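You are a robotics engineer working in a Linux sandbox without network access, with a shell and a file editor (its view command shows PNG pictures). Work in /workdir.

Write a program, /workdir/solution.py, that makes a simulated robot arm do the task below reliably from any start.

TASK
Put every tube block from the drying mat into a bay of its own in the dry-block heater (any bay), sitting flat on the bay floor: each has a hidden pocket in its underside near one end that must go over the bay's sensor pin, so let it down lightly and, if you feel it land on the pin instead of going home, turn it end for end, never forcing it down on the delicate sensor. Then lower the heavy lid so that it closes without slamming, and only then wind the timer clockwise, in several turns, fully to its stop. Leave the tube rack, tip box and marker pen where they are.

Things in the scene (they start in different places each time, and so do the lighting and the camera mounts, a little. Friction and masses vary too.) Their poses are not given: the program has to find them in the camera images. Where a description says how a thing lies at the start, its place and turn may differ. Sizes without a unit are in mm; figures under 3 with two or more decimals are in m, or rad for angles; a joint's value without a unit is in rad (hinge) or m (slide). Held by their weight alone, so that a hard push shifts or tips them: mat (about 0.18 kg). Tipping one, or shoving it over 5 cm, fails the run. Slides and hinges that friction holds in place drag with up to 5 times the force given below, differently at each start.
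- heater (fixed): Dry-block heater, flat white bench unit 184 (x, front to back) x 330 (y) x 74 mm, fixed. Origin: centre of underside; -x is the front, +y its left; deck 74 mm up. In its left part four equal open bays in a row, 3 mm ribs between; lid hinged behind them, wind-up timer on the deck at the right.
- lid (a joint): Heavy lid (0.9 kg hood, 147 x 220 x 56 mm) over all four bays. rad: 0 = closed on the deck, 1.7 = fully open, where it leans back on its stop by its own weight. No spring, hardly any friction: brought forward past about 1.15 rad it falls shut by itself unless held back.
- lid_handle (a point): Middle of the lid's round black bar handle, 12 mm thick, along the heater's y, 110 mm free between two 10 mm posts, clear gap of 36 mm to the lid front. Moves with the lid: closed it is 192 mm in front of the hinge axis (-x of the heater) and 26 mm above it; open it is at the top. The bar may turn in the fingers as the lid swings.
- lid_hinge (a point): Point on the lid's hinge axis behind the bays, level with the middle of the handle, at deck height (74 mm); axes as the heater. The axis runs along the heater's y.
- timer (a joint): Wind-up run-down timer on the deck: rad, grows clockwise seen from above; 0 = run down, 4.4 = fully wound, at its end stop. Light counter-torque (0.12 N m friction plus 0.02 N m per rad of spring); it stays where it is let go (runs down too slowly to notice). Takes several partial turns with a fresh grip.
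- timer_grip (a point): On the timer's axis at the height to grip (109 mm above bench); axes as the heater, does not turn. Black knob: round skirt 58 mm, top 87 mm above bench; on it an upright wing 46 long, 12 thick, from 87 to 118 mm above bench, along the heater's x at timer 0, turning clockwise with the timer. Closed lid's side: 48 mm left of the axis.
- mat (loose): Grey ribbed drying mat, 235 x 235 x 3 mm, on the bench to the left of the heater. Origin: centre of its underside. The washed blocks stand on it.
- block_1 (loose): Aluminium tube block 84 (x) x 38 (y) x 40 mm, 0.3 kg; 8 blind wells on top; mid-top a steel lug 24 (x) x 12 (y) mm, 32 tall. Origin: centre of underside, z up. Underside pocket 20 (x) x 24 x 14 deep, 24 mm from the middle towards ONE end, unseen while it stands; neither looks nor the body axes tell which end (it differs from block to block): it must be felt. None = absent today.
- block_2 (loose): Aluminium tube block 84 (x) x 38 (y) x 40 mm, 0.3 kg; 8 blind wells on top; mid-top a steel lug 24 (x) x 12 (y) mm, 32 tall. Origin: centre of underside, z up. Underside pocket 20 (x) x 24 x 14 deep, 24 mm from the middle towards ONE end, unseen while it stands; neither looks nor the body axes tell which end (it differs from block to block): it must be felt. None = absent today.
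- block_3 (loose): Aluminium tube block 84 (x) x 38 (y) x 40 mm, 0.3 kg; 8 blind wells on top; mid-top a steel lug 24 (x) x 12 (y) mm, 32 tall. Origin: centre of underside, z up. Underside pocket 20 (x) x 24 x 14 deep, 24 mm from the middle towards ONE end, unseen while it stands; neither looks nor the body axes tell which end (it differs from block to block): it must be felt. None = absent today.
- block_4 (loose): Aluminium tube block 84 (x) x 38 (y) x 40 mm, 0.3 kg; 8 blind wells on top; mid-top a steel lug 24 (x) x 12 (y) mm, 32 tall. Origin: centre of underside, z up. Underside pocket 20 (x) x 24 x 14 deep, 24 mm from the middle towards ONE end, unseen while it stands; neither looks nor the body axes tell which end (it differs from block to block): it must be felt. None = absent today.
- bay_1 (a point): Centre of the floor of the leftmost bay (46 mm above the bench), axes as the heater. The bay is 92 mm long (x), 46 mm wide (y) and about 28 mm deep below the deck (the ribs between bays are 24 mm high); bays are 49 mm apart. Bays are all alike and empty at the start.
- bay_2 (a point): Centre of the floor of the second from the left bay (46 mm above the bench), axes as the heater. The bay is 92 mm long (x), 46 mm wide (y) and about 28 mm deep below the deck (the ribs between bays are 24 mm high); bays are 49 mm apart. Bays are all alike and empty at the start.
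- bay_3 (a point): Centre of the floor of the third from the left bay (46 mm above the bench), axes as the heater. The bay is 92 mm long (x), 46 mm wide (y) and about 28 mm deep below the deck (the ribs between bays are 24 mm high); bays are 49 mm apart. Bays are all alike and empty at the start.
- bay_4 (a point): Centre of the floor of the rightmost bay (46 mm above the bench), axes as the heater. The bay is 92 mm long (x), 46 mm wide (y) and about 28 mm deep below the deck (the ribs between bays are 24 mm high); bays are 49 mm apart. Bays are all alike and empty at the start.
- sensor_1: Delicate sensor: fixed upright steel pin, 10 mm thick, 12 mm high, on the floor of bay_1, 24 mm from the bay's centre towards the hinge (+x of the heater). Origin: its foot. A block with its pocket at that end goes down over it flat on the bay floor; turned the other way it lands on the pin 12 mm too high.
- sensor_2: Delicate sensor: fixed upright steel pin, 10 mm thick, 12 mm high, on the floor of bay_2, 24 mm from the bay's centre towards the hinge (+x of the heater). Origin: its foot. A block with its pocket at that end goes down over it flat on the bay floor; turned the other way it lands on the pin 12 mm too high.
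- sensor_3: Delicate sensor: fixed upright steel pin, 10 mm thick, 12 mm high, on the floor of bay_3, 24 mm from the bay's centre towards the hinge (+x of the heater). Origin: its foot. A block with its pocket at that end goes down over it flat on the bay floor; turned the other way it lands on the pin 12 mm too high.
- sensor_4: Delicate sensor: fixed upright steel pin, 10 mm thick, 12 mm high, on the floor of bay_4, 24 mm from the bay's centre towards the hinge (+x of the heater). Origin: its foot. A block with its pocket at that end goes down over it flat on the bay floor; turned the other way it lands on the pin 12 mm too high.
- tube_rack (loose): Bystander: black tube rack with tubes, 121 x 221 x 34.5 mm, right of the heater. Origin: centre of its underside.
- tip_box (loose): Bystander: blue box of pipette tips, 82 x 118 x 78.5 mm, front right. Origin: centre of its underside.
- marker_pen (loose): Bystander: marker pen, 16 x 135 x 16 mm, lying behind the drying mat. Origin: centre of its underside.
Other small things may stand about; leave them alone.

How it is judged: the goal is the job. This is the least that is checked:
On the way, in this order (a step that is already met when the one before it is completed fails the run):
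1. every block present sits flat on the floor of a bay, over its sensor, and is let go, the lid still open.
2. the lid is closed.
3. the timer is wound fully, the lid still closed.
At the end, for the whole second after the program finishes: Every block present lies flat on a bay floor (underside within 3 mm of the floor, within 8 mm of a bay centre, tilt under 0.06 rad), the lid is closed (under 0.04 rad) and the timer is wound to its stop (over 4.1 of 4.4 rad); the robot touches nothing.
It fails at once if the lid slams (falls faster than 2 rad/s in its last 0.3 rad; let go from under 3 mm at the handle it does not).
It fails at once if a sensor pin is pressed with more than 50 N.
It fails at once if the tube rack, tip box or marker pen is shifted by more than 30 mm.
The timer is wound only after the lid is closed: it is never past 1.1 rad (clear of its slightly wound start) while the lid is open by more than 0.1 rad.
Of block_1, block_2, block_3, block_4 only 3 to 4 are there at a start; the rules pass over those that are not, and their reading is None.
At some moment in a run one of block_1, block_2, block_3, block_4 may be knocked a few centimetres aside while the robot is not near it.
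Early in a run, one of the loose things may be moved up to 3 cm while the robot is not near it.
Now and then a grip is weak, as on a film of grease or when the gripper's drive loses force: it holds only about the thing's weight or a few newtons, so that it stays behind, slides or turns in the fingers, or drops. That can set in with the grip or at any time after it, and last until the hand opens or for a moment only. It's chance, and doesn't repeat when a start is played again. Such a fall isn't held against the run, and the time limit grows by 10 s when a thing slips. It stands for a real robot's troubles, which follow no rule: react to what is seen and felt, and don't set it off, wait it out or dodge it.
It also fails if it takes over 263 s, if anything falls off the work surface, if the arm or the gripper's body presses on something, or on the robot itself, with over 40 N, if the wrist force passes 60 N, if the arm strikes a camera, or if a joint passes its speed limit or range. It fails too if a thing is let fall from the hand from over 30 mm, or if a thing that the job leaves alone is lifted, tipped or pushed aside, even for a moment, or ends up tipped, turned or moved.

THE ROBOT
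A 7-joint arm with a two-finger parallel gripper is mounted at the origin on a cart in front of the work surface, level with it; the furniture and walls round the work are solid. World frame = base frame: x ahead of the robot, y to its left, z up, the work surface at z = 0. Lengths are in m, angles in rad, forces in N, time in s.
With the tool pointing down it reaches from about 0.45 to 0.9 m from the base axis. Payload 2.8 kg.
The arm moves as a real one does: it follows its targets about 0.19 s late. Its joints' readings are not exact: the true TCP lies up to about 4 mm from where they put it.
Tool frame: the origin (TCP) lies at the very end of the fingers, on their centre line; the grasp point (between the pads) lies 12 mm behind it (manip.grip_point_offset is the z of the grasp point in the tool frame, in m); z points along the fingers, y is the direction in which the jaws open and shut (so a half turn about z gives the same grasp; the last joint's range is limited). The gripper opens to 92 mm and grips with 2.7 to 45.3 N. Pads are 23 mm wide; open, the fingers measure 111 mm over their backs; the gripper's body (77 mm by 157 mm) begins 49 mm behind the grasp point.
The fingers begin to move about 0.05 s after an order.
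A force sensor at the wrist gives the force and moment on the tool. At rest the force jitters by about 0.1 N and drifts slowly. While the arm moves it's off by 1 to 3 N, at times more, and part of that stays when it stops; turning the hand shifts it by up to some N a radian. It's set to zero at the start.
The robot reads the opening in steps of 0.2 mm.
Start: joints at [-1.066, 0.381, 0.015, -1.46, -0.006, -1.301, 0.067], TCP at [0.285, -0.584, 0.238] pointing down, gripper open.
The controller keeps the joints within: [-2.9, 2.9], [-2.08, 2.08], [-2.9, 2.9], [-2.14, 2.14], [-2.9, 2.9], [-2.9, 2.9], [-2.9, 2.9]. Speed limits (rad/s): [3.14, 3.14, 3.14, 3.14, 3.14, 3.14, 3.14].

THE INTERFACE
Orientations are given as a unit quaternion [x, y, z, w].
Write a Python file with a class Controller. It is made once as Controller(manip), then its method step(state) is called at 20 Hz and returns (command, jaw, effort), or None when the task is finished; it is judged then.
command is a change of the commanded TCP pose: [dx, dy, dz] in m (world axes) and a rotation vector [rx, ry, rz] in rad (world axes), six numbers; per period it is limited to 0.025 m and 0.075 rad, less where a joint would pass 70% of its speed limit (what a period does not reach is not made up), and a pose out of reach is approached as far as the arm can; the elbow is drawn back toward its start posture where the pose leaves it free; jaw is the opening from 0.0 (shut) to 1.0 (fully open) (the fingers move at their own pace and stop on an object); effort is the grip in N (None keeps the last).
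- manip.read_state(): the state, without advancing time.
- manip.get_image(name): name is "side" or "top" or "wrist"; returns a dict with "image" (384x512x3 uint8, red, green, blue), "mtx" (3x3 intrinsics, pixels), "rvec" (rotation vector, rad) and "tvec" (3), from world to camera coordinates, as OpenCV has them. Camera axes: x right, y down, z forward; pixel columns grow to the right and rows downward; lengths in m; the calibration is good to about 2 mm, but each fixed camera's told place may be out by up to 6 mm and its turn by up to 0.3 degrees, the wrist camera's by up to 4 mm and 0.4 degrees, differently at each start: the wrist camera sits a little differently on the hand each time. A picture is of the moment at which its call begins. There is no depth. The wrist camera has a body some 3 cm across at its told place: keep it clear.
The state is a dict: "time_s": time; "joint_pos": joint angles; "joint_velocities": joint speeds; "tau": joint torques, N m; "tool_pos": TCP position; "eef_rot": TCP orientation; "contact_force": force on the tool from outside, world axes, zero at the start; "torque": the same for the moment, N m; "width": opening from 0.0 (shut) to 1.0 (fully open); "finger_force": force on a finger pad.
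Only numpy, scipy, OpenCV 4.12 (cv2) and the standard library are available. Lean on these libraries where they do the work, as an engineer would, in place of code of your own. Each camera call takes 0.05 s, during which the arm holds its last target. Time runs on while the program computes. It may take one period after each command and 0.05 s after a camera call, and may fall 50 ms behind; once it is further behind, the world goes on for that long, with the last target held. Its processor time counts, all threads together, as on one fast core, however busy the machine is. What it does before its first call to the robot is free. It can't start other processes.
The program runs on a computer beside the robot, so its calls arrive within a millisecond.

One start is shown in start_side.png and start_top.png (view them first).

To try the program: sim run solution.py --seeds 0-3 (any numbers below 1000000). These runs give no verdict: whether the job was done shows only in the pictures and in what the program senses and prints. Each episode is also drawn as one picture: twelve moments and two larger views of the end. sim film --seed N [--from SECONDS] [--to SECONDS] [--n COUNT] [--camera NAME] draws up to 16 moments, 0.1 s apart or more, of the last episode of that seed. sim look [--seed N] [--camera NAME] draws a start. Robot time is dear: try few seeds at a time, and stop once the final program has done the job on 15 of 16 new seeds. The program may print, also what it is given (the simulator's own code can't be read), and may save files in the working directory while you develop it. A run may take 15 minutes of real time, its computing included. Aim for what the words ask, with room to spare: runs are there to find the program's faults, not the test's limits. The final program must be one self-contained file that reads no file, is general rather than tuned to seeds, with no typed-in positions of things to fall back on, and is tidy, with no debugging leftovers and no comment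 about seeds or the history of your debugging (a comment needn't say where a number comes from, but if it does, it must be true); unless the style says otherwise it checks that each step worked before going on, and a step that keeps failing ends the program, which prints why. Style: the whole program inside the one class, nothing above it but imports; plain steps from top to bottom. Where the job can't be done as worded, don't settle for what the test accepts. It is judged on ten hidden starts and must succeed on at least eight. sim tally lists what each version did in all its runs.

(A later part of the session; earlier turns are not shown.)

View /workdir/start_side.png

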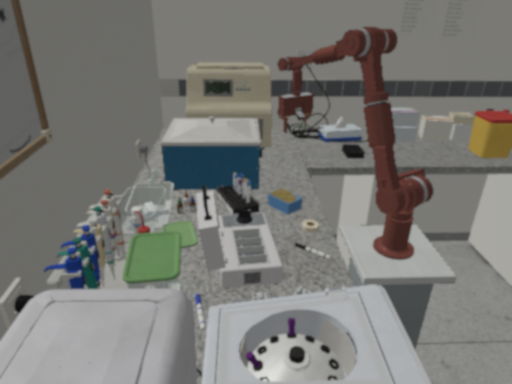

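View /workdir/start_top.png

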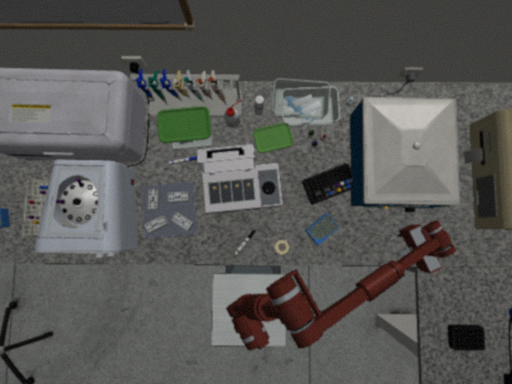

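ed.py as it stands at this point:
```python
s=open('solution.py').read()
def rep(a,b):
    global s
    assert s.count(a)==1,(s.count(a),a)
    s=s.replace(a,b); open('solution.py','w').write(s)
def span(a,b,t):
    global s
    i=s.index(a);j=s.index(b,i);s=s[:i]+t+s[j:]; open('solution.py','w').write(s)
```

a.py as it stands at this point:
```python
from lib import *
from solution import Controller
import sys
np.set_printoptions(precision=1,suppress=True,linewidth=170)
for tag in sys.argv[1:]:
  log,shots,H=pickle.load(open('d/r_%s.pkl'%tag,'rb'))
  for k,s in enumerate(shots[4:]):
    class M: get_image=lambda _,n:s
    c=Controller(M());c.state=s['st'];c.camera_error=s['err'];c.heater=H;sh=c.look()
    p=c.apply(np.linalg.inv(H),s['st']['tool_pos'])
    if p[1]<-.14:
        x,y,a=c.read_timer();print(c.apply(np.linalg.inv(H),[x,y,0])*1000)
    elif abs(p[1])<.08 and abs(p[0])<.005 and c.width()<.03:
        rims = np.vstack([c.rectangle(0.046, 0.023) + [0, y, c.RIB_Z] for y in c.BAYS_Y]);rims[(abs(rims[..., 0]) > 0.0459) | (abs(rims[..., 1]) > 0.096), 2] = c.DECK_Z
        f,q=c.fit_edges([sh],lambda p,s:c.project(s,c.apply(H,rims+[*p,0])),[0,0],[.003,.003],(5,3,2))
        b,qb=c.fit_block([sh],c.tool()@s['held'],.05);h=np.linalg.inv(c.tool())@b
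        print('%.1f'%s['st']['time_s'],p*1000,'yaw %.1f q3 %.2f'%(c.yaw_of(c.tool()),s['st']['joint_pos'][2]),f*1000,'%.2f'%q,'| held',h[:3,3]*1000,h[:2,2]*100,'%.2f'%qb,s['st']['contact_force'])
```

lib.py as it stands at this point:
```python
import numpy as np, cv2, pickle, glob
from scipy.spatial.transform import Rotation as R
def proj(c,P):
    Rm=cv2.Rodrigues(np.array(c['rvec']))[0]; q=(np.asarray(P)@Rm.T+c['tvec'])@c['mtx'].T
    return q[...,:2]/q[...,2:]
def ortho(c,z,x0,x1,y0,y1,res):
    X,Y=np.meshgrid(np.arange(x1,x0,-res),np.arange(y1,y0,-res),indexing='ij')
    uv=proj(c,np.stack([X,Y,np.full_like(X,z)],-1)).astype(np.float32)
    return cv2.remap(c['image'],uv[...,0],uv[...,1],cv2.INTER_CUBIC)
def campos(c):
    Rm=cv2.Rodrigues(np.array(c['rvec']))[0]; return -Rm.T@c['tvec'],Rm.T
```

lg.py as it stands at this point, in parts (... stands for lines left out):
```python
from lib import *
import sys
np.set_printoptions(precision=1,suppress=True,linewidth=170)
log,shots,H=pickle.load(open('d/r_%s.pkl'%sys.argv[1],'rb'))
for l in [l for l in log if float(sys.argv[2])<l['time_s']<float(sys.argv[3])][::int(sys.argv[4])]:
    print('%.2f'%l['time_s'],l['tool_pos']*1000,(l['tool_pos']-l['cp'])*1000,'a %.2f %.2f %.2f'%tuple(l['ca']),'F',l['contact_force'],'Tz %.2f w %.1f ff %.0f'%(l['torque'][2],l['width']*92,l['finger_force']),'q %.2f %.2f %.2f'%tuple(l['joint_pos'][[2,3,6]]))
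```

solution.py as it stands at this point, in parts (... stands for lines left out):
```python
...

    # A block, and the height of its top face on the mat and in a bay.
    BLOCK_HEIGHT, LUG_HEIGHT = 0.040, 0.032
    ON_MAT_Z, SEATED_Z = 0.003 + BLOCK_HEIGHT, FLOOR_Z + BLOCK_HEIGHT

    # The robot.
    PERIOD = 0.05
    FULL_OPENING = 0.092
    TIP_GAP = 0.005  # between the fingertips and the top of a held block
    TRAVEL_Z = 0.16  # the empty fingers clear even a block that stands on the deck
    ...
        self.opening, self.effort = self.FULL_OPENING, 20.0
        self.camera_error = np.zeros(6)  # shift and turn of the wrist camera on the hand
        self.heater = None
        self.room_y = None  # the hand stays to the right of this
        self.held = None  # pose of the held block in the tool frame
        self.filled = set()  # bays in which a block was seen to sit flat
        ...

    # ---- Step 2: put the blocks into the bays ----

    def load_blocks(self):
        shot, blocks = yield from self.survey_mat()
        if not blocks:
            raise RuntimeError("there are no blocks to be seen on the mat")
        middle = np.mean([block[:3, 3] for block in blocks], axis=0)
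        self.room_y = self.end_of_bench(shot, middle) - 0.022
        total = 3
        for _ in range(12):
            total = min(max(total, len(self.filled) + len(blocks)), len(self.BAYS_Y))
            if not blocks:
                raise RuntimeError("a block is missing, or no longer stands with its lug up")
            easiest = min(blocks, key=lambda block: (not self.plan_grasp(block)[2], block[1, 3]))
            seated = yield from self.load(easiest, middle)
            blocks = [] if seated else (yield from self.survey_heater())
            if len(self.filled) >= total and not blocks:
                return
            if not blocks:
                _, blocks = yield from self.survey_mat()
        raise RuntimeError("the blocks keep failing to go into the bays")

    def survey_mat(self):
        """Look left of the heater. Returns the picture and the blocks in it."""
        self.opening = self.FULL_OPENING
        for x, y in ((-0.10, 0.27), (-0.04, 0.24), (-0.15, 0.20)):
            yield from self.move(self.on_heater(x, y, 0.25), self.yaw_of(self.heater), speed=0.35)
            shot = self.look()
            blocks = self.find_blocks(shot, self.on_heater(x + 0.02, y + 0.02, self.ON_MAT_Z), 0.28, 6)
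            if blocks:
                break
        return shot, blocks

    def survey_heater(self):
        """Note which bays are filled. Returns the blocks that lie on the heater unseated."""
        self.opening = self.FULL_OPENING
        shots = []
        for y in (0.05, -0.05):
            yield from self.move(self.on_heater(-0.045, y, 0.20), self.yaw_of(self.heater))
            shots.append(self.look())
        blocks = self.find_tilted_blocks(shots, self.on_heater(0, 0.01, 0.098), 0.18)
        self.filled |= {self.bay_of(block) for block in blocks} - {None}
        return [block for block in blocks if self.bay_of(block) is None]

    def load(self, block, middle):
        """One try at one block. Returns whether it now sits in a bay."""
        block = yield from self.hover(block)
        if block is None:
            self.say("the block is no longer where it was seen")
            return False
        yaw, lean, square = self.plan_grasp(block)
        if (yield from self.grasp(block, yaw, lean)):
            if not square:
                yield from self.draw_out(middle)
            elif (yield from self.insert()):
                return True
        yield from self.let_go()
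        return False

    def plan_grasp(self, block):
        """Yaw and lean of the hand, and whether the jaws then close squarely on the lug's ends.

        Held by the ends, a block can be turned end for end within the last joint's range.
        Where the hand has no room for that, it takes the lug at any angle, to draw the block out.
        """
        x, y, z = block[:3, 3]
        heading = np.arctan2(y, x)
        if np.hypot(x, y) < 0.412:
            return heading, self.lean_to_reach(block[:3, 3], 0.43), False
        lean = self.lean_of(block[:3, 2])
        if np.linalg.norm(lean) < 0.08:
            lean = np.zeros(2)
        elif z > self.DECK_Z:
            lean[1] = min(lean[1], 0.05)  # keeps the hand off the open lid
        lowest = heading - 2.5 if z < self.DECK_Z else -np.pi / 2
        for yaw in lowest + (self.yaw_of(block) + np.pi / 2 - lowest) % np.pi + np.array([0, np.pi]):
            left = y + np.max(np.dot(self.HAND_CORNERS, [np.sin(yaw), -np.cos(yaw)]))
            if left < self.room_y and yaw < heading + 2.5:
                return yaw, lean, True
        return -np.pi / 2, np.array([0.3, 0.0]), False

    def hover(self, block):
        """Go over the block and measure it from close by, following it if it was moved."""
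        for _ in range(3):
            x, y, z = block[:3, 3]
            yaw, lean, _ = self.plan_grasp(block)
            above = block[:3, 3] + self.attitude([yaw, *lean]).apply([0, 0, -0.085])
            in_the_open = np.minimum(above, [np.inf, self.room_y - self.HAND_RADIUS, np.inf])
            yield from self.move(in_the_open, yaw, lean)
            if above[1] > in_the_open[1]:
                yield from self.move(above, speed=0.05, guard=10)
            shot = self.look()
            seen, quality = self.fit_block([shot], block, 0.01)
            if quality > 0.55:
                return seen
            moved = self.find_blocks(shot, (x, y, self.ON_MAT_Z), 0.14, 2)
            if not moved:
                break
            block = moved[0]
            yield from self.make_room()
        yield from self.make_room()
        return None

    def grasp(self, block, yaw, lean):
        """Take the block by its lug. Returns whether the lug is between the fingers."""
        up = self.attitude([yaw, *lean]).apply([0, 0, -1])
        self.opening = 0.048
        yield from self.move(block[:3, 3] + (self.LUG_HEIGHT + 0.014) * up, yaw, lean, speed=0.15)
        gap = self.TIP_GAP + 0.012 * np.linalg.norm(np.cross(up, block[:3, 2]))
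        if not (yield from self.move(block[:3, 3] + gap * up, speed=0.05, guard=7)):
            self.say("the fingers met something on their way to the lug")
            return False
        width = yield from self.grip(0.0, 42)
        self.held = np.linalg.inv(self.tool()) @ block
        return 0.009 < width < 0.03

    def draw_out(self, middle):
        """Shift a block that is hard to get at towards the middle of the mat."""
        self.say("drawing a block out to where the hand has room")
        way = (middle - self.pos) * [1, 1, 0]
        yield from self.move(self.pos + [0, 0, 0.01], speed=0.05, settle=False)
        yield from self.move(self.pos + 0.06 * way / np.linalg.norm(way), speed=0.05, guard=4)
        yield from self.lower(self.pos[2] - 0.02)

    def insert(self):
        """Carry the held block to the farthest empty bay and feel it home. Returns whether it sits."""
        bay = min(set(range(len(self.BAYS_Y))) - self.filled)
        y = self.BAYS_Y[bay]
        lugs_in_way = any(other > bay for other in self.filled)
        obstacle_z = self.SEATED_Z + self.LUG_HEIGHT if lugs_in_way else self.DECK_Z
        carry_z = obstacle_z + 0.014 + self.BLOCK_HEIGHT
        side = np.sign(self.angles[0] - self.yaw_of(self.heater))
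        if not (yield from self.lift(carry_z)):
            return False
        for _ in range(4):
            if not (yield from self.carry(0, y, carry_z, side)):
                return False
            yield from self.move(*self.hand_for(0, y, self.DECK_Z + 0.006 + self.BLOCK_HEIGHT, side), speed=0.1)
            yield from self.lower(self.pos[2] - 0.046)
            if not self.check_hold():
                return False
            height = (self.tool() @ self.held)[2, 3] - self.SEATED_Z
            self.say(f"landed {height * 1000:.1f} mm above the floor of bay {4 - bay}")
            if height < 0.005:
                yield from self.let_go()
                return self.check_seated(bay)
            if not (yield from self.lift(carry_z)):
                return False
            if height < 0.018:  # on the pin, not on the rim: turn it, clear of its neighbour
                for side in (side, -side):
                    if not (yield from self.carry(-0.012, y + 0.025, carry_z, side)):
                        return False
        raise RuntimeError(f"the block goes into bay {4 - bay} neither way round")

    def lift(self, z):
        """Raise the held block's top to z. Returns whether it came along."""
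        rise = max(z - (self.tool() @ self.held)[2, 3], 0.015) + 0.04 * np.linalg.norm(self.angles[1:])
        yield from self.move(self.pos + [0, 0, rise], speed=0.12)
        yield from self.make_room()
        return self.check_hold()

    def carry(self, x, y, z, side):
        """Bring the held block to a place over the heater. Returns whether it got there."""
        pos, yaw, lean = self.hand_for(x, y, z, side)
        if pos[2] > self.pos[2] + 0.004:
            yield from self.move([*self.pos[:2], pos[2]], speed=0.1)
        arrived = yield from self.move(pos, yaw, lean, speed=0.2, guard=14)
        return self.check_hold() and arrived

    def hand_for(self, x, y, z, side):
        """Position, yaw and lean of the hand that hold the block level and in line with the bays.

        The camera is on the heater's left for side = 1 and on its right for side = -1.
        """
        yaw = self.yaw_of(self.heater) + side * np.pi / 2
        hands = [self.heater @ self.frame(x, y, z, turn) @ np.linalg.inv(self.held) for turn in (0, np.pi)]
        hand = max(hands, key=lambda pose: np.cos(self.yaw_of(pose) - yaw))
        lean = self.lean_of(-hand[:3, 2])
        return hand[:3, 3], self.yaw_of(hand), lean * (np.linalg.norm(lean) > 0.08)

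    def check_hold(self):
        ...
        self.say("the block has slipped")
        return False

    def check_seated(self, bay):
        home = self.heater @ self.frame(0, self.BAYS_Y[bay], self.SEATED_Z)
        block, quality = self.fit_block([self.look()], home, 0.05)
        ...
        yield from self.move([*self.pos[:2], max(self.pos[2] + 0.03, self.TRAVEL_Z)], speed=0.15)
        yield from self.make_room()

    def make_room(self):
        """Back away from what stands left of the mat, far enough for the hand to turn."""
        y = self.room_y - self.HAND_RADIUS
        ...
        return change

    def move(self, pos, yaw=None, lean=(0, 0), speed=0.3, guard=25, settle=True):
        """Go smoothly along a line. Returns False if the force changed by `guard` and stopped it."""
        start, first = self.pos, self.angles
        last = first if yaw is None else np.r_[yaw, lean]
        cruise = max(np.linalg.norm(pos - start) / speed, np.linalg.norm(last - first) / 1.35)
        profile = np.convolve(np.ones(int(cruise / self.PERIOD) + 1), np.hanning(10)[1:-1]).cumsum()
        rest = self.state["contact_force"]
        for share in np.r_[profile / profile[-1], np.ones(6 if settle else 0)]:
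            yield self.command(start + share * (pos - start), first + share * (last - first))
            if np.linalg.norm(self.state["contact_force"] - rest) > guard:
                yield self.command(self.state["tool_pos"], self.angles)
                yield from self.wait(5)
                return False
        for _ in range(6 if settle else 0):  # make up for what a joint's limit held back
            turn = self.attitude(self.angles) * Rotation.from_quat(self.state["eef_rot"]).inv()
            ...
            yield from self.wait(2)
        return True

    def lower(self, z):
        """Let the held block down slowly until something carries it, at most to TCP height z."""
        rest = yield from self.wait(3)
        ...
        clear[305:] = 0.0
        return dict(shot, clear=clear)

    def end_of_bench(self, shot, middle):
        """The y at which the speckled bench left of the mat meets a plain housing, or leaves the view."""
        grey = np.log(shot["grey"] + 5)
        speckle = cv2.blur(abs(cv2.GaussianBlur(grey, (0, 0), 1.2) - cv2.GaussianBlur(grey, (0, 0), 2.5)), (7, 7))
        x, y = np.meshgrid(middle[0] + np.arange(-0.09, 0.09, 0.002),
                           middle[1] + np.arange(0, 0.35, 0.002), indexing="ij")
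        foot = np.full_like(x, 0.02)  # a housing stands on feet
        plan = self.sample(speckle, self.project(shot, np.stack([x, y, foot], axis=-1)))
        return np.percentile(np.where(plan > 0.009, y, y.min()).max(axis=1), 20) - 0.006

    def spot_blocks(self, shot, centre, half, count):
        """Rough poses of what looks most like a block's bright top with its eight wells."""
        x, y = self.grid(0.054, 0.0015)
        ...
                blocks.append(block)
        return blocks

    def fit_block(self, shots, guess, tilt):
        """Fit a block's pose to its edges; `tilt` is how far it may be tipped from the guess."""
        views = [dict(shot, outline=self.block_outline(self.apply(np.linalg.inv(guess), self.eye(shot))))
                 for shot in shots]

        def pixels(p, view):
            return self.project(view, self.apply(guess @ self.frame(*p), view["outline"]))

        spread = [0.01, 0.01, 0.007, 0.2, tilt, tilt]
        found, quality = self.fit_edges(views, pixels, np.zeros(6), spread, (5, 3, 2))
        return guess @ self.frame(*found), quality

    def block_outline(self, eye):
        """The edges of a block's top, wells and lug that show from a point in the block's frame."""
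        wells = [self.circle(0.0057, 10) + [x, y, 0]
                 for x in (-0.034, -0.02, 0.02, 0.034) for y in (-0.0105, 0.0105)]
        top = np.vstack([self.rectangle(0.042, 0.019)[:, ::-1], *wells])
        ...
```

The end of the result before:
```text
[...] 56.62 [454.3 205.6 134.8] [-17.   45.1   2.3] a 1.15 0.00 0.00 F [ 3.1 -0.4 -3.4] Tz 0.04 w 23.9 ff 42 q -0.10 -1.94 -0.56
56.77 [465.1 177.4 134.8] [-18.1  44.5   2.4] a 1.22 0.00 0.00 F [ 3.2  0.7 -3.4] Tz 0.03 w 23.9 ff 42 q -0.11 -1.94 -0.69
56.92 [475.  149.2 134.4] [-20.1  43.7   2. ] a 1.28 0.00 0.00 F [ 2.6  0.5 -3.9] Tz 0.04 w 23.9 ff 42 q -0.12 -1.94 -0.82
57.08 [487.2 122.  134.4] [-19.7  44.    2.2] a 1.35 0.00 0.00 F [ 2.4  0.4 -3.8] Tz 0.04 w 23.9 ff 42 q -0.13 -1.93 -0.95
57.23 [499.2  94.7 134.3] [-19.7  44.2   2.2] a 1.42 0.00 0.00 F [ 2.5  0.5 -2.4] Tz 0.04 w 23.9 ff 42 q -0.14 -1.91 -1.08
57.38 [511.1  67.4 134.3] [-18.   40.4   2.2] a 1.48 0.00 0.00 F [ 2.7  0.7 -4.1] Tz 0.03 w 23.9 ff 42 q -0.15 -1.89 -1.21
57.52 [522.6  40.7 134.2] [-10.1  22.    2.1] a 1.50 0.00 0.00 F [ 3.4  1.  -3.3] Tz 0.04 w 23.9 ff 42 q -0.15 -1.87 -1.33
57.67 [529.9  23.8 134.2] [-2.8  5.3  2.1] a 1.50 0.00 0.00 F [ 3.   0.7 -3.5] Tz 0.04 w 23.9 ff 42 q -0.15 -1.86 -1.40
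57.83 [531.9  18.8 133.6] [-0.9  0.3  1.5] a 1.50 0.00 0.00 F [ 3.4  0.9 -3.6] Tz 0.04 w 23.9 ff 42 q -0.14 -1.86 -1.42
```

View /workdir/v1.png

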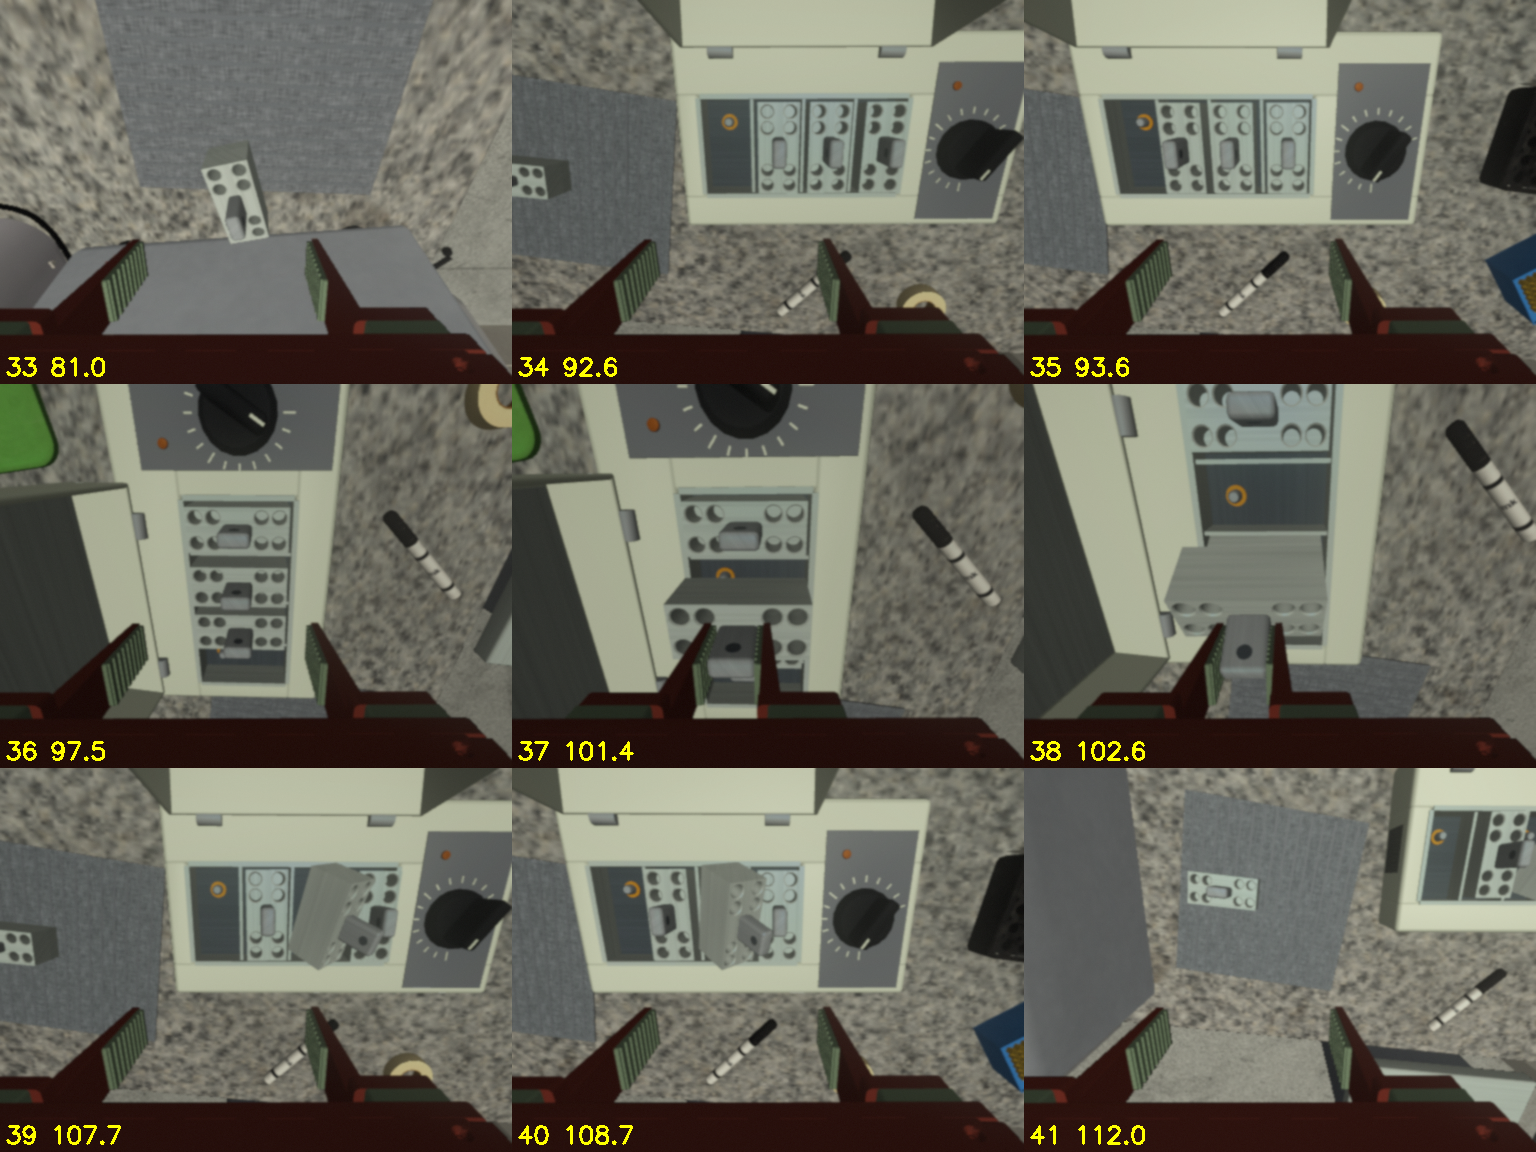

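```bash
cd /workdir; cp d/r_34934.pkl d/r_bad1.pkl; python3 - <<'E'
from ed import *
span("    def load_blocks(","    def hover(",'''    def load_blocks(self):
        shot = yield from self.survey_mat()
        if not self.on_mat:
            raise RuntimeError("there are no blocks to be seen on the mat")
        self.mat_middle = np.mean([block[:3, 3] for block in self.on_mat], axis=0)
        self.room_y = self.end_of_bench(shot) - 0.022
        total, strays = self.FEWEST_BLOCKS, []
        for _ in range(14):
            total = min(max(total, len(self.filled) + len(self.on_mat)), len(self.BAYS_Y))
            if strays:
                seated = yield from self.load(strays[0])
            elif self.on_mat:
                self.on_mat.sort(key=lambda block: (not self.plan_grasp(block)[2], block[1, 3]))
                seated = yield from self.load(self.on_mat.pop(0))
            else:
                raise RuntimeError("a block is missing, or lies so that its lug cannot be gripped")
            strays = []
            lost_on_heater = not seated and self.pos[1] < self.on_heater(0, 0.16, 0)[1]
            if lost_on_heater:
                strays = yield from self.survey_heater(total - len(self.on_mat))
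            if not strays and len(self.filled) < total:
                yield from self.survey_mat(total - len(self.filled))
            if not strays and (len(self.filled) >= total or not self.on_mat):
                strays = yield from self.survey_heater(total)
                if len(self.filled) >= total:
                    self.say(f"all {total} blocks sit flat in their bays")
                    return
        raise RuntimeError("the blocks keep failing to go into the bays")

    def survey_mat(self, expected=FEWEST_BLOCKS):
        """Note the blocks left of the heater, trying more views while some are missing.

        Returns the first picture.
        """
        self.opening, self.on_mat = self.FULL_OPENING, []
        shots, fits = [], []
        for x, y in ((-0.10, 0.27), (-0.04, 0.23), (-0.13, 0.18)):
            yield from self.move(self.on_heater(x, y, 0.25), self.yaw_of(self.heater), speed=0.35)
            shots.append(self.look())
            centre = self.on_heater(x + 0.02, y + 0.02, self.ON_MAT_Z)
            fits += self.fit_upright_blocks(shots[-1], centre, 0.28, 6)
            self.on_mat = self.distinct(fits)
            if len(self.on_mat) >= expected:
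                return shots[0]
        self.on_mat += self.find_fallen_block(shots, centre, 0.28, self.on_mat)
        return shots[0]

    def survey_heater(self, expected):
        """Note which bays are filled. If they are too few, returns a list of what lies astray."""
        self.opening = self.FULL_OPENING
        shots = []
        for y in (0.07, -0.07):
            yield from self.move(self.on_heater(-0.045, y, 0.20), self.yaw_of(self.heater))
            shots.append(self.look())
        self.filled = {bay for bay in range(len(self.BAYS_Y)) if self.is_seated(shots, bay)}
        if len(self.filled) >= expected:
            return []
        seated = [self.seat(bay) for bay in self.filled]
        return self.find_fallen_block(shots, self.on_heater(0, 0.01, 0.1), 0.19, seated)

    def load(self, block):
        """One try at one block. Returns whether it now sits in a bay."""
        block = yield from self.hover(block)
        if block is None:
            self.say("the block is no longer where it was seen")
            return False
        yaw, lean, square = self.plan_grasp(block)
        if (yield from self.grasp(block, yaw, lean)):
            if not square:
                yield from self.draw_out()
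            elif block[2, 2] < self.UPRIGHT:
                yield from self.stand_up()
            else:
                return (yield from self.insert())
        yield from self.let_go()
        return False

    def plan_grasp(self, block):
        """Yaw and lean of the hand, and whether the jaws then close squarely on the lug's ends.

        Held by the ends, a block can be turned end for end within the last joint's range.
        Where the hand has no room for that, it takes the lug at any angle, to draw the block out.
        """
        x, y, z = block[:3, 3]
        heading, on_bench, upright = np.arctan2(y, x), z < 0.065, block[2, 2] > self.UPRIGHT
        if upright and np.hypot(x, y) < 0.412:
            return heading, self.lean_to_reach(block[:3, 3], 0.43), False
        lean = self.lean_of([0, 0, 1] - block[:3, 0] * block[2, 0])
        if np.linalg.norm(lean) < 0.06:
            lean = np.zeros(2)
        elif not on_bench:
            lean[1] = np.clip(lean[1], (0.41 - np.hypot(x, y)) / 0.3, 0.05)  # within reach, off the lid
        lowest = heading - 2.5 if on_bench else -np.pi / 2
        for yaw in lowest + (self.yaw_of(block) + np.pi / 2 - lowest) % np.pi + np.array([0, np.pi]):
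            left = y + np.max(np.dot(self.HAND_CORNERS, [np.sin(yaw), -np.cos(yaw)]))
            if left < self.room_y and yaw < heading + 2.5:
                return yaw, lean, True
        return -np.pi / 2, np.array([0.3, 0.0]), False

    def grasp_line(self, block, yaw, lean):
        """Where the TCP goes to grip the lug, its corners clear of the block, and the way back from there."""
        back = self.attitude([yaw, *lean]).apply([0, 0, -1])
        slant = np.linalg.norm(np.cross(back, block[:3, 2]))
        on_lug = self.apply(block, [0, 0, self.TIP_GAP + 0.012 + min(0.012 * slant, 0.005)])
        return on_lug - 0.012 * back, back

''')
span("    def hover(","    def lift(",'''    def hover(self, block):
        """Go over the block and measure it from close by. Returns None if it is not there."""
        yaw, lean, _ = self.plan_grasp(block)
        goal, back = self.grasp_line(block, yaw, lean)
        above = goal + max(0.08, 0.128 - goal[2]) * back
        in_the_open = np.minimum(above, [np.inf, self.room_y - self.HAND_RADIUS, np.inf])
        yield from self.move(in_the_open, yaw, lean)
        if above[1] > in_the_open[1]:
            yield from self.move(above, speed=0.05, guard=10)
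        seen, quality = self.fit_block([self.look()], block, 0.01)
        if quality > self.GOOD_FIT:
            return seen
        yield from self.make_room()
        return None

    def grasp(self, block, yaw, lean):
        """Take the block by its lug. Returns whether the lug is between the fingers."""
        goal, back = self.grasp_line(block, yaw, lean)
        if abs(yaw - self.angles[0]) > 0.1:
            yield from self.make_room()
            yield from self.move(self.pos, yaw, lean)
        self.opening = 0.048
        yield from self.move(goal + 0.041 * back, yaw, lean, speed=0.12, guard=10)
        if not (yield from self.move(goal, speed=0.05, guard=7)):
            self.say("the fingers met something on their way to the lug")
            return False
        width = yield from self.grip(0.0, 42)
        self.held = np.linalg.inv(self.tool()) @ block
        return 0.009 < width < 0.03

    def draw_out(self):
        """Shift a block that is hard to get at towards the middle of the mat."""
        self.say("drawing a block out to where the hand has room")
        way = (self.mat_middle - self.pos) * [1, 1, 0]
        yield from self.move(self.pos + [0, 0, 0.01], speed=0.05, settle=False)
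        yield from self.move(self.pos + 0.06 * way / np.linalg.norm(way), speed=0.06, guard=8)
        yield from self.lower(0.02)

    def stand_up(self):
        """Take a tipped block to a free spot on the mat and let it swing upright in a light grip."""
        self.say("standing a tipped block up on the mat")
        spots = np.stack(self.grid(0.06, 0.02), axis=-1).reshape(-1, 2) + self.mat_middle[:2]
        room = [np.linalg.norm(spots - block[:2, 3], axis=1) - 0.1 for block in self.on_mat]
        room += [np.linalg.norm(spots, axis=1) - 0.44, self.room_y - self.HAND_RADIUS - spots[:, 1],
                 spots[:, 1] - self.on_heater(0, 0.18, 0)[1]]
        spot = spots[np.min(room, axis=0).argmax()]
        for pos in ([*self.pos[:2], 0.185], [*spot, 0.185], [*spot, 0.064]):
            if not (yield from self.move(pos, self.angles[0], speed=0.12, guard=14)):
                break
        else:
            self.effort = 2.7
            yield from self.wait(20)
            self.effort = 20
        yield from self.lower(self.pos[2])

    def insert(self):
        """Put the held block into the farthest empty bay and let go. Returns whether it sits."""
        bay = min(set(range(len(self.BAYS_Y))) - self.filled)
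        home = yield from self.feel_home(bay)
        if not home and self.width() > 0.009:
            yield from self.lower(self.pos[2])
        yield from self.let_go()
        if not (home and self.is_seated([self.look()], bay)):
            return False
        self.filled.add(bay)
        return True

    def feel_home(self, bay):
        """Let the block down into a bay, turning it if it lands on the pin. Returns False if it slips."""
        y = self.BAYS_Y[bay]
        start_y = self.apply(np.linalg.inv(self.heater), self.pos)[1]
        lugs_in_way = any(other > bay or start_y < self.BAYS_Y[other] + 0.04 for other in self.filled)
        obstacle_z = self.SEATED_Z + self.LUG_HEIGHT if lugs_in_way else self.DECK_Z
        carry_z = obstacle_z + 0.014 + self.BLOCK_HEIGHT
        side = np.copysign(1, self.angles[0] - self.yaw_of(self.heater))
        if not (yield from self.lift(carry_z)):
            return False
        for _ in range(4):
            if not (yield from self.carry(0, y, carry_z, side)):
                return False
            mouth = self.hand_for(0, y, self.DECK_Z + 0.006 + self.BLOCK_HEIGHT, side)
            yield from self.move(*mouth, speed=0.1, guard=10)
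            yield from self.lower(0.046)
            if not self.check_hold():
                return False
            height = (self.tool() @ self.held)[2, 3] - self.SEATED_Z
            self.say(f"landed {height * 1000:.1f} mm above the floor of bay {4 - bay}")
            if height < 0.005:
                return True
            if not (yield from self.lift(carry_z)):
                return False
            if height < 0.018:  # on the pin, not on the rim: turn it, clear of its neighbour
                for side in (side, -side):
                    if not (yield from self.carry(-0.012, y + 0.025, carry_z, side)):
                        return False
        raise RuntimeError(f"the block goes into bay {4 - bay} neither way round")

''')
span("    def lift(","    def hand_for(",'''    def lift(self, z):
        """Raise the held block's top to z. Returns whether it came along."""
        for _ in range(4):
            rise = z - (self.tool() @ self.held)[2, 3]
            if rise < 0.004:
                yield from self.make_room()
                return True
            yield from self.move(self.pos + [0, 0, rise], speed=0.12)
            if not self.check_hold():
                break
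        return False

    def carry(self, x, y, z, side):
        """Bring the held block to a place over the heater. Returns whether it got there."""
        for _ in range(3):
            arrived = yield from self.move(*self.hand_for(x, y, z, side), speed=0.2, guard=12)
            if not self.check_hold():
                break
            if arrived:
                return True
            if not (yield from self.lift(z)):
                break
        return False

''')
span("    def check_seated(","    def make_room(",'''    def seat(self, bay):
        """The pose of a block that sits in the middle of a bay."""
        return self.heater @ self.frame(0, self.BAYS_Y[bay], self.SEATED_Z)

    def is_seated(self, shots, bay):
        """Whether a block is seen flat on the bay's floor; on the pin it would be higher and slope."""
        block, quality = self.fit_block(shots, self.seat(bay), 0.03)
        off = np.linalg.inv(self.seat(bay)) @ block
        return (quality > self.GOOD_FIT and np.hypot(*off[:2, 3]) < 0.008
                and off[2, 3] < 0.004 and abs(off[2, 0]) < 0.08)

    def let_go(self):
        """Open the fingers and rise clear."""
        yield from self.grip(0.05, 20)
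        yield from self.move([*self.pos[:2], max(self.pos[2] + 0.03, self.TRAVEL_Z)], speed=0.15)
        yield from self.make_room()

''')
span("    def spot_blocks(","    def fit_block(",'''    def spot_tops(self, shot, centre, half, count, squash=1.0):
        """Rough poses of what looks most like a block's bright top with its eight wells."""
        x, y = self.grid(0.054, 0.0015)
        y = y / squash
        wells = np.hypot(abs(abs(x) - 0.027) - 0.007, abs(y) - 0.0105) < 0.0057
        pattern = ((abs(x) < 0.042) & (abs(y) < 0.019)) - 0.7 * wells
        mask = (abs(x) < 0.047) & (abs(y) < 0.024) & ~((abs(x) < 0.015) & (abs(y) < 0.012))
        spots = self.match(shot, centre, half, 0.0015, pattern, mask, np.arange(36) * np.pi / 36, count)
        return [self.frame(x, y, centre[2], yaw) for _, x, y, yaw in spots]

    def spot_sides(self, shot, centre, half, count):
        """Rough poses of what looks most like a block on its side, with its lug either way."""
        x, y = self.grid(0.054, 0.0015)
        pattern, mask = (abs(x) < 0.042) & (abs(y) < 0.02), (abs(x) < 0.047) & (abs(y) < 0.025)
        spots = self.match(shot, centre, half, 0.0015, pattern, mask, np.arange(36) * np.pi / 36, count)
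        return [self.frame(x, y, centre[2], yaw + turn) @ self.frame(0, -0.02, -0.019, 0, np.pi / 2)
                for _, x, y, yaw in spots for turn in (0, np.pi)]

    def fit_upright_blocks(self, shot, centre, half, count):
        """Poses, each with its quality, of blocks that stand with their tops at the height of `centre`."""
        return [self.fit_block([shot], guess, 0.001) for guess in self.spot_tops(shot, centre, half, count)]

    def find_fallen_block(self, shots, centre, half, known):
        """Search several views for one more block, which may be tipped. Returns it in a list, if found."""
        tilts = [self.frame(0, 0, 0, 0, *tilt) for tilt in ((0, 0), (0.5, 0), (-0.5, 0), (0, 0.3), (0, -0.3))]
        fits = []
        for shot in shots:
            guesses = self.spot_sides(shot, centre, half, len(known) + 2)
            for squash in (1.0, 0.75):
                guesses += self.spot_tops(shot, centre, half, len(known) + 2, squash)
            rough = [self.fit_block([shot], guess @ tilt, 0.3, (9, 5))
                     for guess in guesses if self.apart(guess, known) for tilt in tilts]
            for block, _ in sorted(rough, key=lambda fit: -fit[1])[:6]:
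                block, _ = self.fit_block([shot], block, 0.3)
                fits.append(self.fit_block(shots, block, 0.3, (6, 4, 3, 2)))
        return [block for block in self.distinct(fits) if self.apart(block, known)][:1]

    def distinct(self, fits):
        """Of the good fits, the best one at each place, best first."""
        blocks = []
        for block, quality in sorted(fits, key=lambda fit: -fit[1]):
            if quality > self.GOOD_FIT and self.apart(block, blocks):
                blocks.append(block)
        return blocks

    def apart(self, block, others):
        """Whether a block's body lies elsewhere than those of the others."""
        middle = [0, 0, -self.BLOCK_HEIGHT / 2, 1]
        return all(np.linalg.norm((block - other) @ middle) > 0.025 for other in others)

''')
rep("def fit_block(self, shots, guess, tilt):","def fit_block(self, shots, guess, tilt, reaches=(5, 3, 2)):")
rep("np.zeros(6), spread, (5, 3, 2))","np.zeros(6), spread, reaches)")
rep('''        views = [dict(shot, outline=self.block_outline(self.apply(np.linalg.inv(guess), self.eye(shot))))
                 for shot in shots]
''','''        views = [dict(shot, outline=self.block_outline(guess, shot)) for shot in shots]
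''')
rep('''    def block_outline(self, eye):
        """The edges of a block's top, wells and lug that show from a point in the block's frame."""
''','''    def block_outline(self, block, shot):
        """In the block's frame, the edges in view of its upper faces, which are the brightest."""
        eye = self.apply(np.linalg.inv(block), self.eye(shot))
        if abs(block[2, 1]) > block[2, 2]:
            lug = np.vstack([self.rectangle(0.0115, 0.016)[:, ::-1], self.circle(0.0035, 12) - [0, 0.004, 0]])
            side = np.vstack([self.rectangle(0.042, 0.02)[:, ::-1] + [0, 0.02, 0.019],
                              lug[lug[:, 0, 1] < 0.01] + [0, -0.016, 0.006]])
            turn = self.frame(0, 0, 0, 0 if block[2, 1] > 0 else np.pi)
            return self.apply(turn @ self.frame(0, 0, 0, 0, -np.pi / 2), side)
''')
rep("def end_of_bench(self, shot, middle):","def end_of_bench(self, shot):")
rep("np.meshgrid(middle[0]","np.meshgrid(self.mat_middle[0]")
rep("   middle[1] + np.arange","   self.mat_middle[1] + np.arange")
span("    def lower(","    def wait(",'''    def lower(self, depth):
        """Let the held block down slowly, by `depth` at most, until something carries it."""
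        rest = yield from self.wait(3)
        z = self.pos[2] - depth
        while self.pos[2] > z and self.state["contact_force"][2] - rest[2] < 4 and self.width() > 0.009:
            yield self.command(self.pos - [0, 0, 0.016 * self.PERIOD], self.angles)
        yield self.command(np.r_[self.pos[:2], self.state["tool_pos"][2]], self.angles)
        yield from self.wait(5)

''')
rep('''"""Go smoothly along a line. Returns False if the force changed by `guard` and stopped it."""''',
 '''"""Go smoothly along a line. Stops and returns False if the force changes by `guard` or the grip fades."""''')
rep('''        rest = self.state["contact_force"]
        for share''','''        rest, squeeze = self.state["contact_force"], self.state["finger_force"]
        for share''')
rep('''            if np.linalg.norm(self.state["contact_force"] - rest) > guard:
                yield self.command(self.state["tool_pos"], self.angles)
                yield from self.wait(5)
''','''            faded = self.opening == 0 and self.state["finger_force"] < 0.5 * squeeze
            if faded or np.linalg.norm(self.state["contact_force"] - rest) > guard:
                for back in np.linspace(self.pos, self.state["tool_pos"], 4)[1:]:
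                    yield self.command(back, self.angles)
                yield from self.wait(8)
''')
rep('''FLOOR_Z + BLOCK_HEIGHT
''','''FLOOR_Z + BLOCK_HEIGHT
    FEWEST_BLOCKS = 3
    UPRIGHT = 0.97  # least cosine of the tilt of a block that counts as standing
    GOOD_FIT = 0.5  # least share of a block's edges that must be seen where the fit puts them
''')
rep('''        self.room_y = None''','''        self.mat_middle = None
        self.on_mat = []  # poses of the blocks last seen left of the heater
        self.room_y = None''')
E
sed -i "s/, a\[1\].round(3))/, self.mat_middle.round(3))/" tail.txt
cat >> tail.txt <<'E'
    def load(self,b):
        if b[2,2]<.995 or b[2,3]>.05: self.say('   load %s up %s'%((self.apply(np.linalg.inv(self.heater),b[:3,3])*1000).round(),b[2,:3].round(2)))
        return (yield from super().load(b))
E
cat > a2.py <<'E'
from lib import *
from solution import Controller
import sys,time
np.set_printoptions(precision=2,suppress=True,linewidth=170)
log,shots,H=pickle.load(open('d/r_%s.pkl'%sys.argv[1],'rb'))
out=[]
for grp in sys.argv[2:]:
    S=[]
    for k in grp.split(','):
        s=shots[int(k)]
        class M: get_image=lambda _,n:s
        c=Controller(M());c.state=s['st'];c.camera_error=s['err'];c.heater=H;S.append(c.look())
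    if len(S)==2:
        for b in range(4):
            B,q=c.fit_block(S,c.seat(b),.03);o=np.linalg.inv(c.seat(b))@B;print(b,c.is_seated(S,b),o[:3,3]*1000,o[2,:2],'%.2f'%q)
        known=[c.seat(b) for b in range(4) if c.is_seated(S,b)];cen,half=c.on_heater(0,.01,.1),.19
    else:
        cen,half=c.on_heater(-.11,.2,.043),.28
        known=c.distinct(sum([c.fit_upright_blocks(s,cen,.28,6) for s in S],[]))
    d=c.distinct
    def dd(f):
        for B,q in sorted(f,key=lambda a:-a[1])[:5]: print('   ',c.apply(np.linalg.inv(H),B[:3,3])*1000,B[2,:3],'%.2f'%q)
        return d(f)
    c.distinct=dd;t=time.process_time();F=c.find_fallen_block(S,cen,half,known);print('t',time.process_time()-t)
    for s in S[:2]:
        im=cv2.resize(s['image'],None,fx=2,fy=2,interpolation=cv2.INTER_CUBIC)
        for B in F:
            for u in c.project(s,c.apply(B,c.block_outline(B,s)))[:,0]: cv2.circle(im,tuple(np.int32(u*2+1).tolist()),1,(255,0,0),-1)
        out.append(im[60:520,100:900])
cv2.imwrite('v.png',np.vstack([np.hstack(out[i:i+2]) for i in range(0,len(out),2)])[...,::-1])
E
python3 a2.py bad1 34,35 39,40
python3 - <<'E'
from lib import *
for f in glob.glob('d/r_[0-9]*.pkl'):
    log=pickle.load(open(f,'rb'))[0];t0=None;n=0
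    for a,b in zip(log,log[1:]):
        if a['finger_force']<1 and b['finger_force']>1: t0=b['time_s'];n+=1
        if a['finger_force']>33 and .5<b['finger_force']<32 and abs(b['width']-a['width'])<.003: print(f,round(b['time_s'],1),'after',round(b['time_s']-t0,1),round(b['finger_force']),round(b['width']*92))
E
```

View /workdir/v.png

```text
0 True [0.35 0.21 1.03] [0.02 0.01] 0.63
1 True [0.35 1.66 1.42] [0.02 0.01] 0.60
2 True [ 0.16 -0.37  1.34] [0.02 0.01] 0.68
3 False [-2.18  0.73  1.37] [-0.01 -0.04] 0.07
    [115.27 -52.56  80.21] [-0.17  0.94 -0.28] 0.68
    [-36.2  -69.54  73.76] [-0.17  0.86  0.47] 0.60
    [-37.4    2.83  70.72] [0.02 0.87 0.49] 0.55
    [-37.77  73.57  63.09] [0.13 0.94 0.32] 0.48
    [ 72.97 -36.78 115.44] [0.13 0.96 0.25] 0.47
t 2.500180234
0 False [-0.08 -2.11  1.69] [0.02 0.01] 0.33
1 False [1.86 1.28 8.57] [0.01 0.01] 0.12
2 True [ 0.67 -0.29  1.04] [0.02 0.  ] 0.72
3 False [-2.18  0.78  1.12] [-0.02 -0.04] 0.08
    [-60.07  56.66  81.24] [-0.32  0.85 -0.42] 0.58
    [-37.72  73.54  63.17] [0.13 0.94 0.32] 0.50
    [ 71.94 -57.01 114.09] [0.05 0.95 0.32] 0.42
    [ 74.24 -40.97 107.04] [0.16 0.95 0.27] 0.39
    [-29.05 -72.08  82.33] [-0.1   0.95  0.29] 0.39
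t 1.8072911940000003
d/r_29833.pkl 30.2 after 16.5 20 24
d/r_29833.pkl 46.3 after 7.9 20 24
d/r_29833.pkl 55.7 after 1.9 29 24
d/r_29833.pkl 70.3 after 16.4 20 24
d/r_29833.pkl 82.7 after 7.1 20 12
d/r_29833.pkl 91.3 after 2.6 20 12
d/r_29833.pkl 100.7 after 2.5 20 12
d/r_29833.pkl 107.7 after 3.1 20 12
d/r_59979.pkl 29.4 after 16.2 20 24
d/r_59979.pkl 40.8 after 2.2 25 24
d/r_59979.pkl 55.1 after 16.5 20 24
d/r_59979.pkl 72.3 after 7.9 20 24
d/r_59979.pkl 85.0 after 7.3 20 12
d/r_59979.pkl 93.8 after 2.5 20 12
d/r_59979.pkl 102.9 after 2.6 20 12
d/r_23265.pkl 29.9 after 15.9 20 24
d/r_23265.pkl 54.0 after 16.6 20 24
d/r_23265.pkl 69.2 after 7.6 20 24
d/r_23265.pkl 93.9 after 16.8 20 24
d/r_23265.pkl 106.6 after 7.2 20 12
d/r_23265.pkl 115.6 after 2.5 20 12
d/r_23265.pkl 124.3 after 2.5 20 12
d/r_23265.pkl 131.9 after 3.3 20 12
d/r_33415.pkl 21.7 after 7.7 20 24
d/r_33415.pkl 37.8 after 7.5 20 24
d/r_33415.pkl 62.5 after 16.5 20 24
d/r_33415.pkl 76.5 after 3.8 20 12
d/r_33415.pkl 107.1 after 16.8 20 24
d/r_33415.pkl 120.0 after 7.4 20 12
d/r_33415.pkl 129.0 after 2.5 20 12
d/r_33415.pkl 138.1 after 2.6 20 12
d/r_33415.pkl 145.2 after 2.8 21 12
d/r_31971.pkl 20.9 after 7.4 20 24
d/r_31971.pkl 36.8 after 7.9 20 24
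d/r_31971.pkl 62.4 after 16.8 20 24
d/r_31971.pkl 70.5 after 0.2 24 24
d/r_31971.pkl 84.4 after 0.2 24 24
d/r_31971.pkl 113.4 after 15.8 20 24
d/r_31971.pkl 126.1 after 7.2 20 12
d/r_31971.pkl 135.4 after 2.6 20 12
d/r_31971.pkl 144.1 after 2.6 20 12
d/r_34934.pkl 30.7 after 16.4 20 24
d/r_34934.pkl 55.2 after 15.7 20 24
d/r_34934.pkl 73.4 after 8.4 20 24
d/r_34934.pkl 88.0 after 4.3 20 12
d/r_34934.pkl 103.5 after 3.3 20 24
d/r_34934.pkl 125.0 after 7.9 20 24
d/r_34934.pkl 137.2 after 6.7 20 12
d/r_34934.pkl 145.6 after 2.5 20 12
d/r_34934.pkl 154.4 after 2.5 20 12
```

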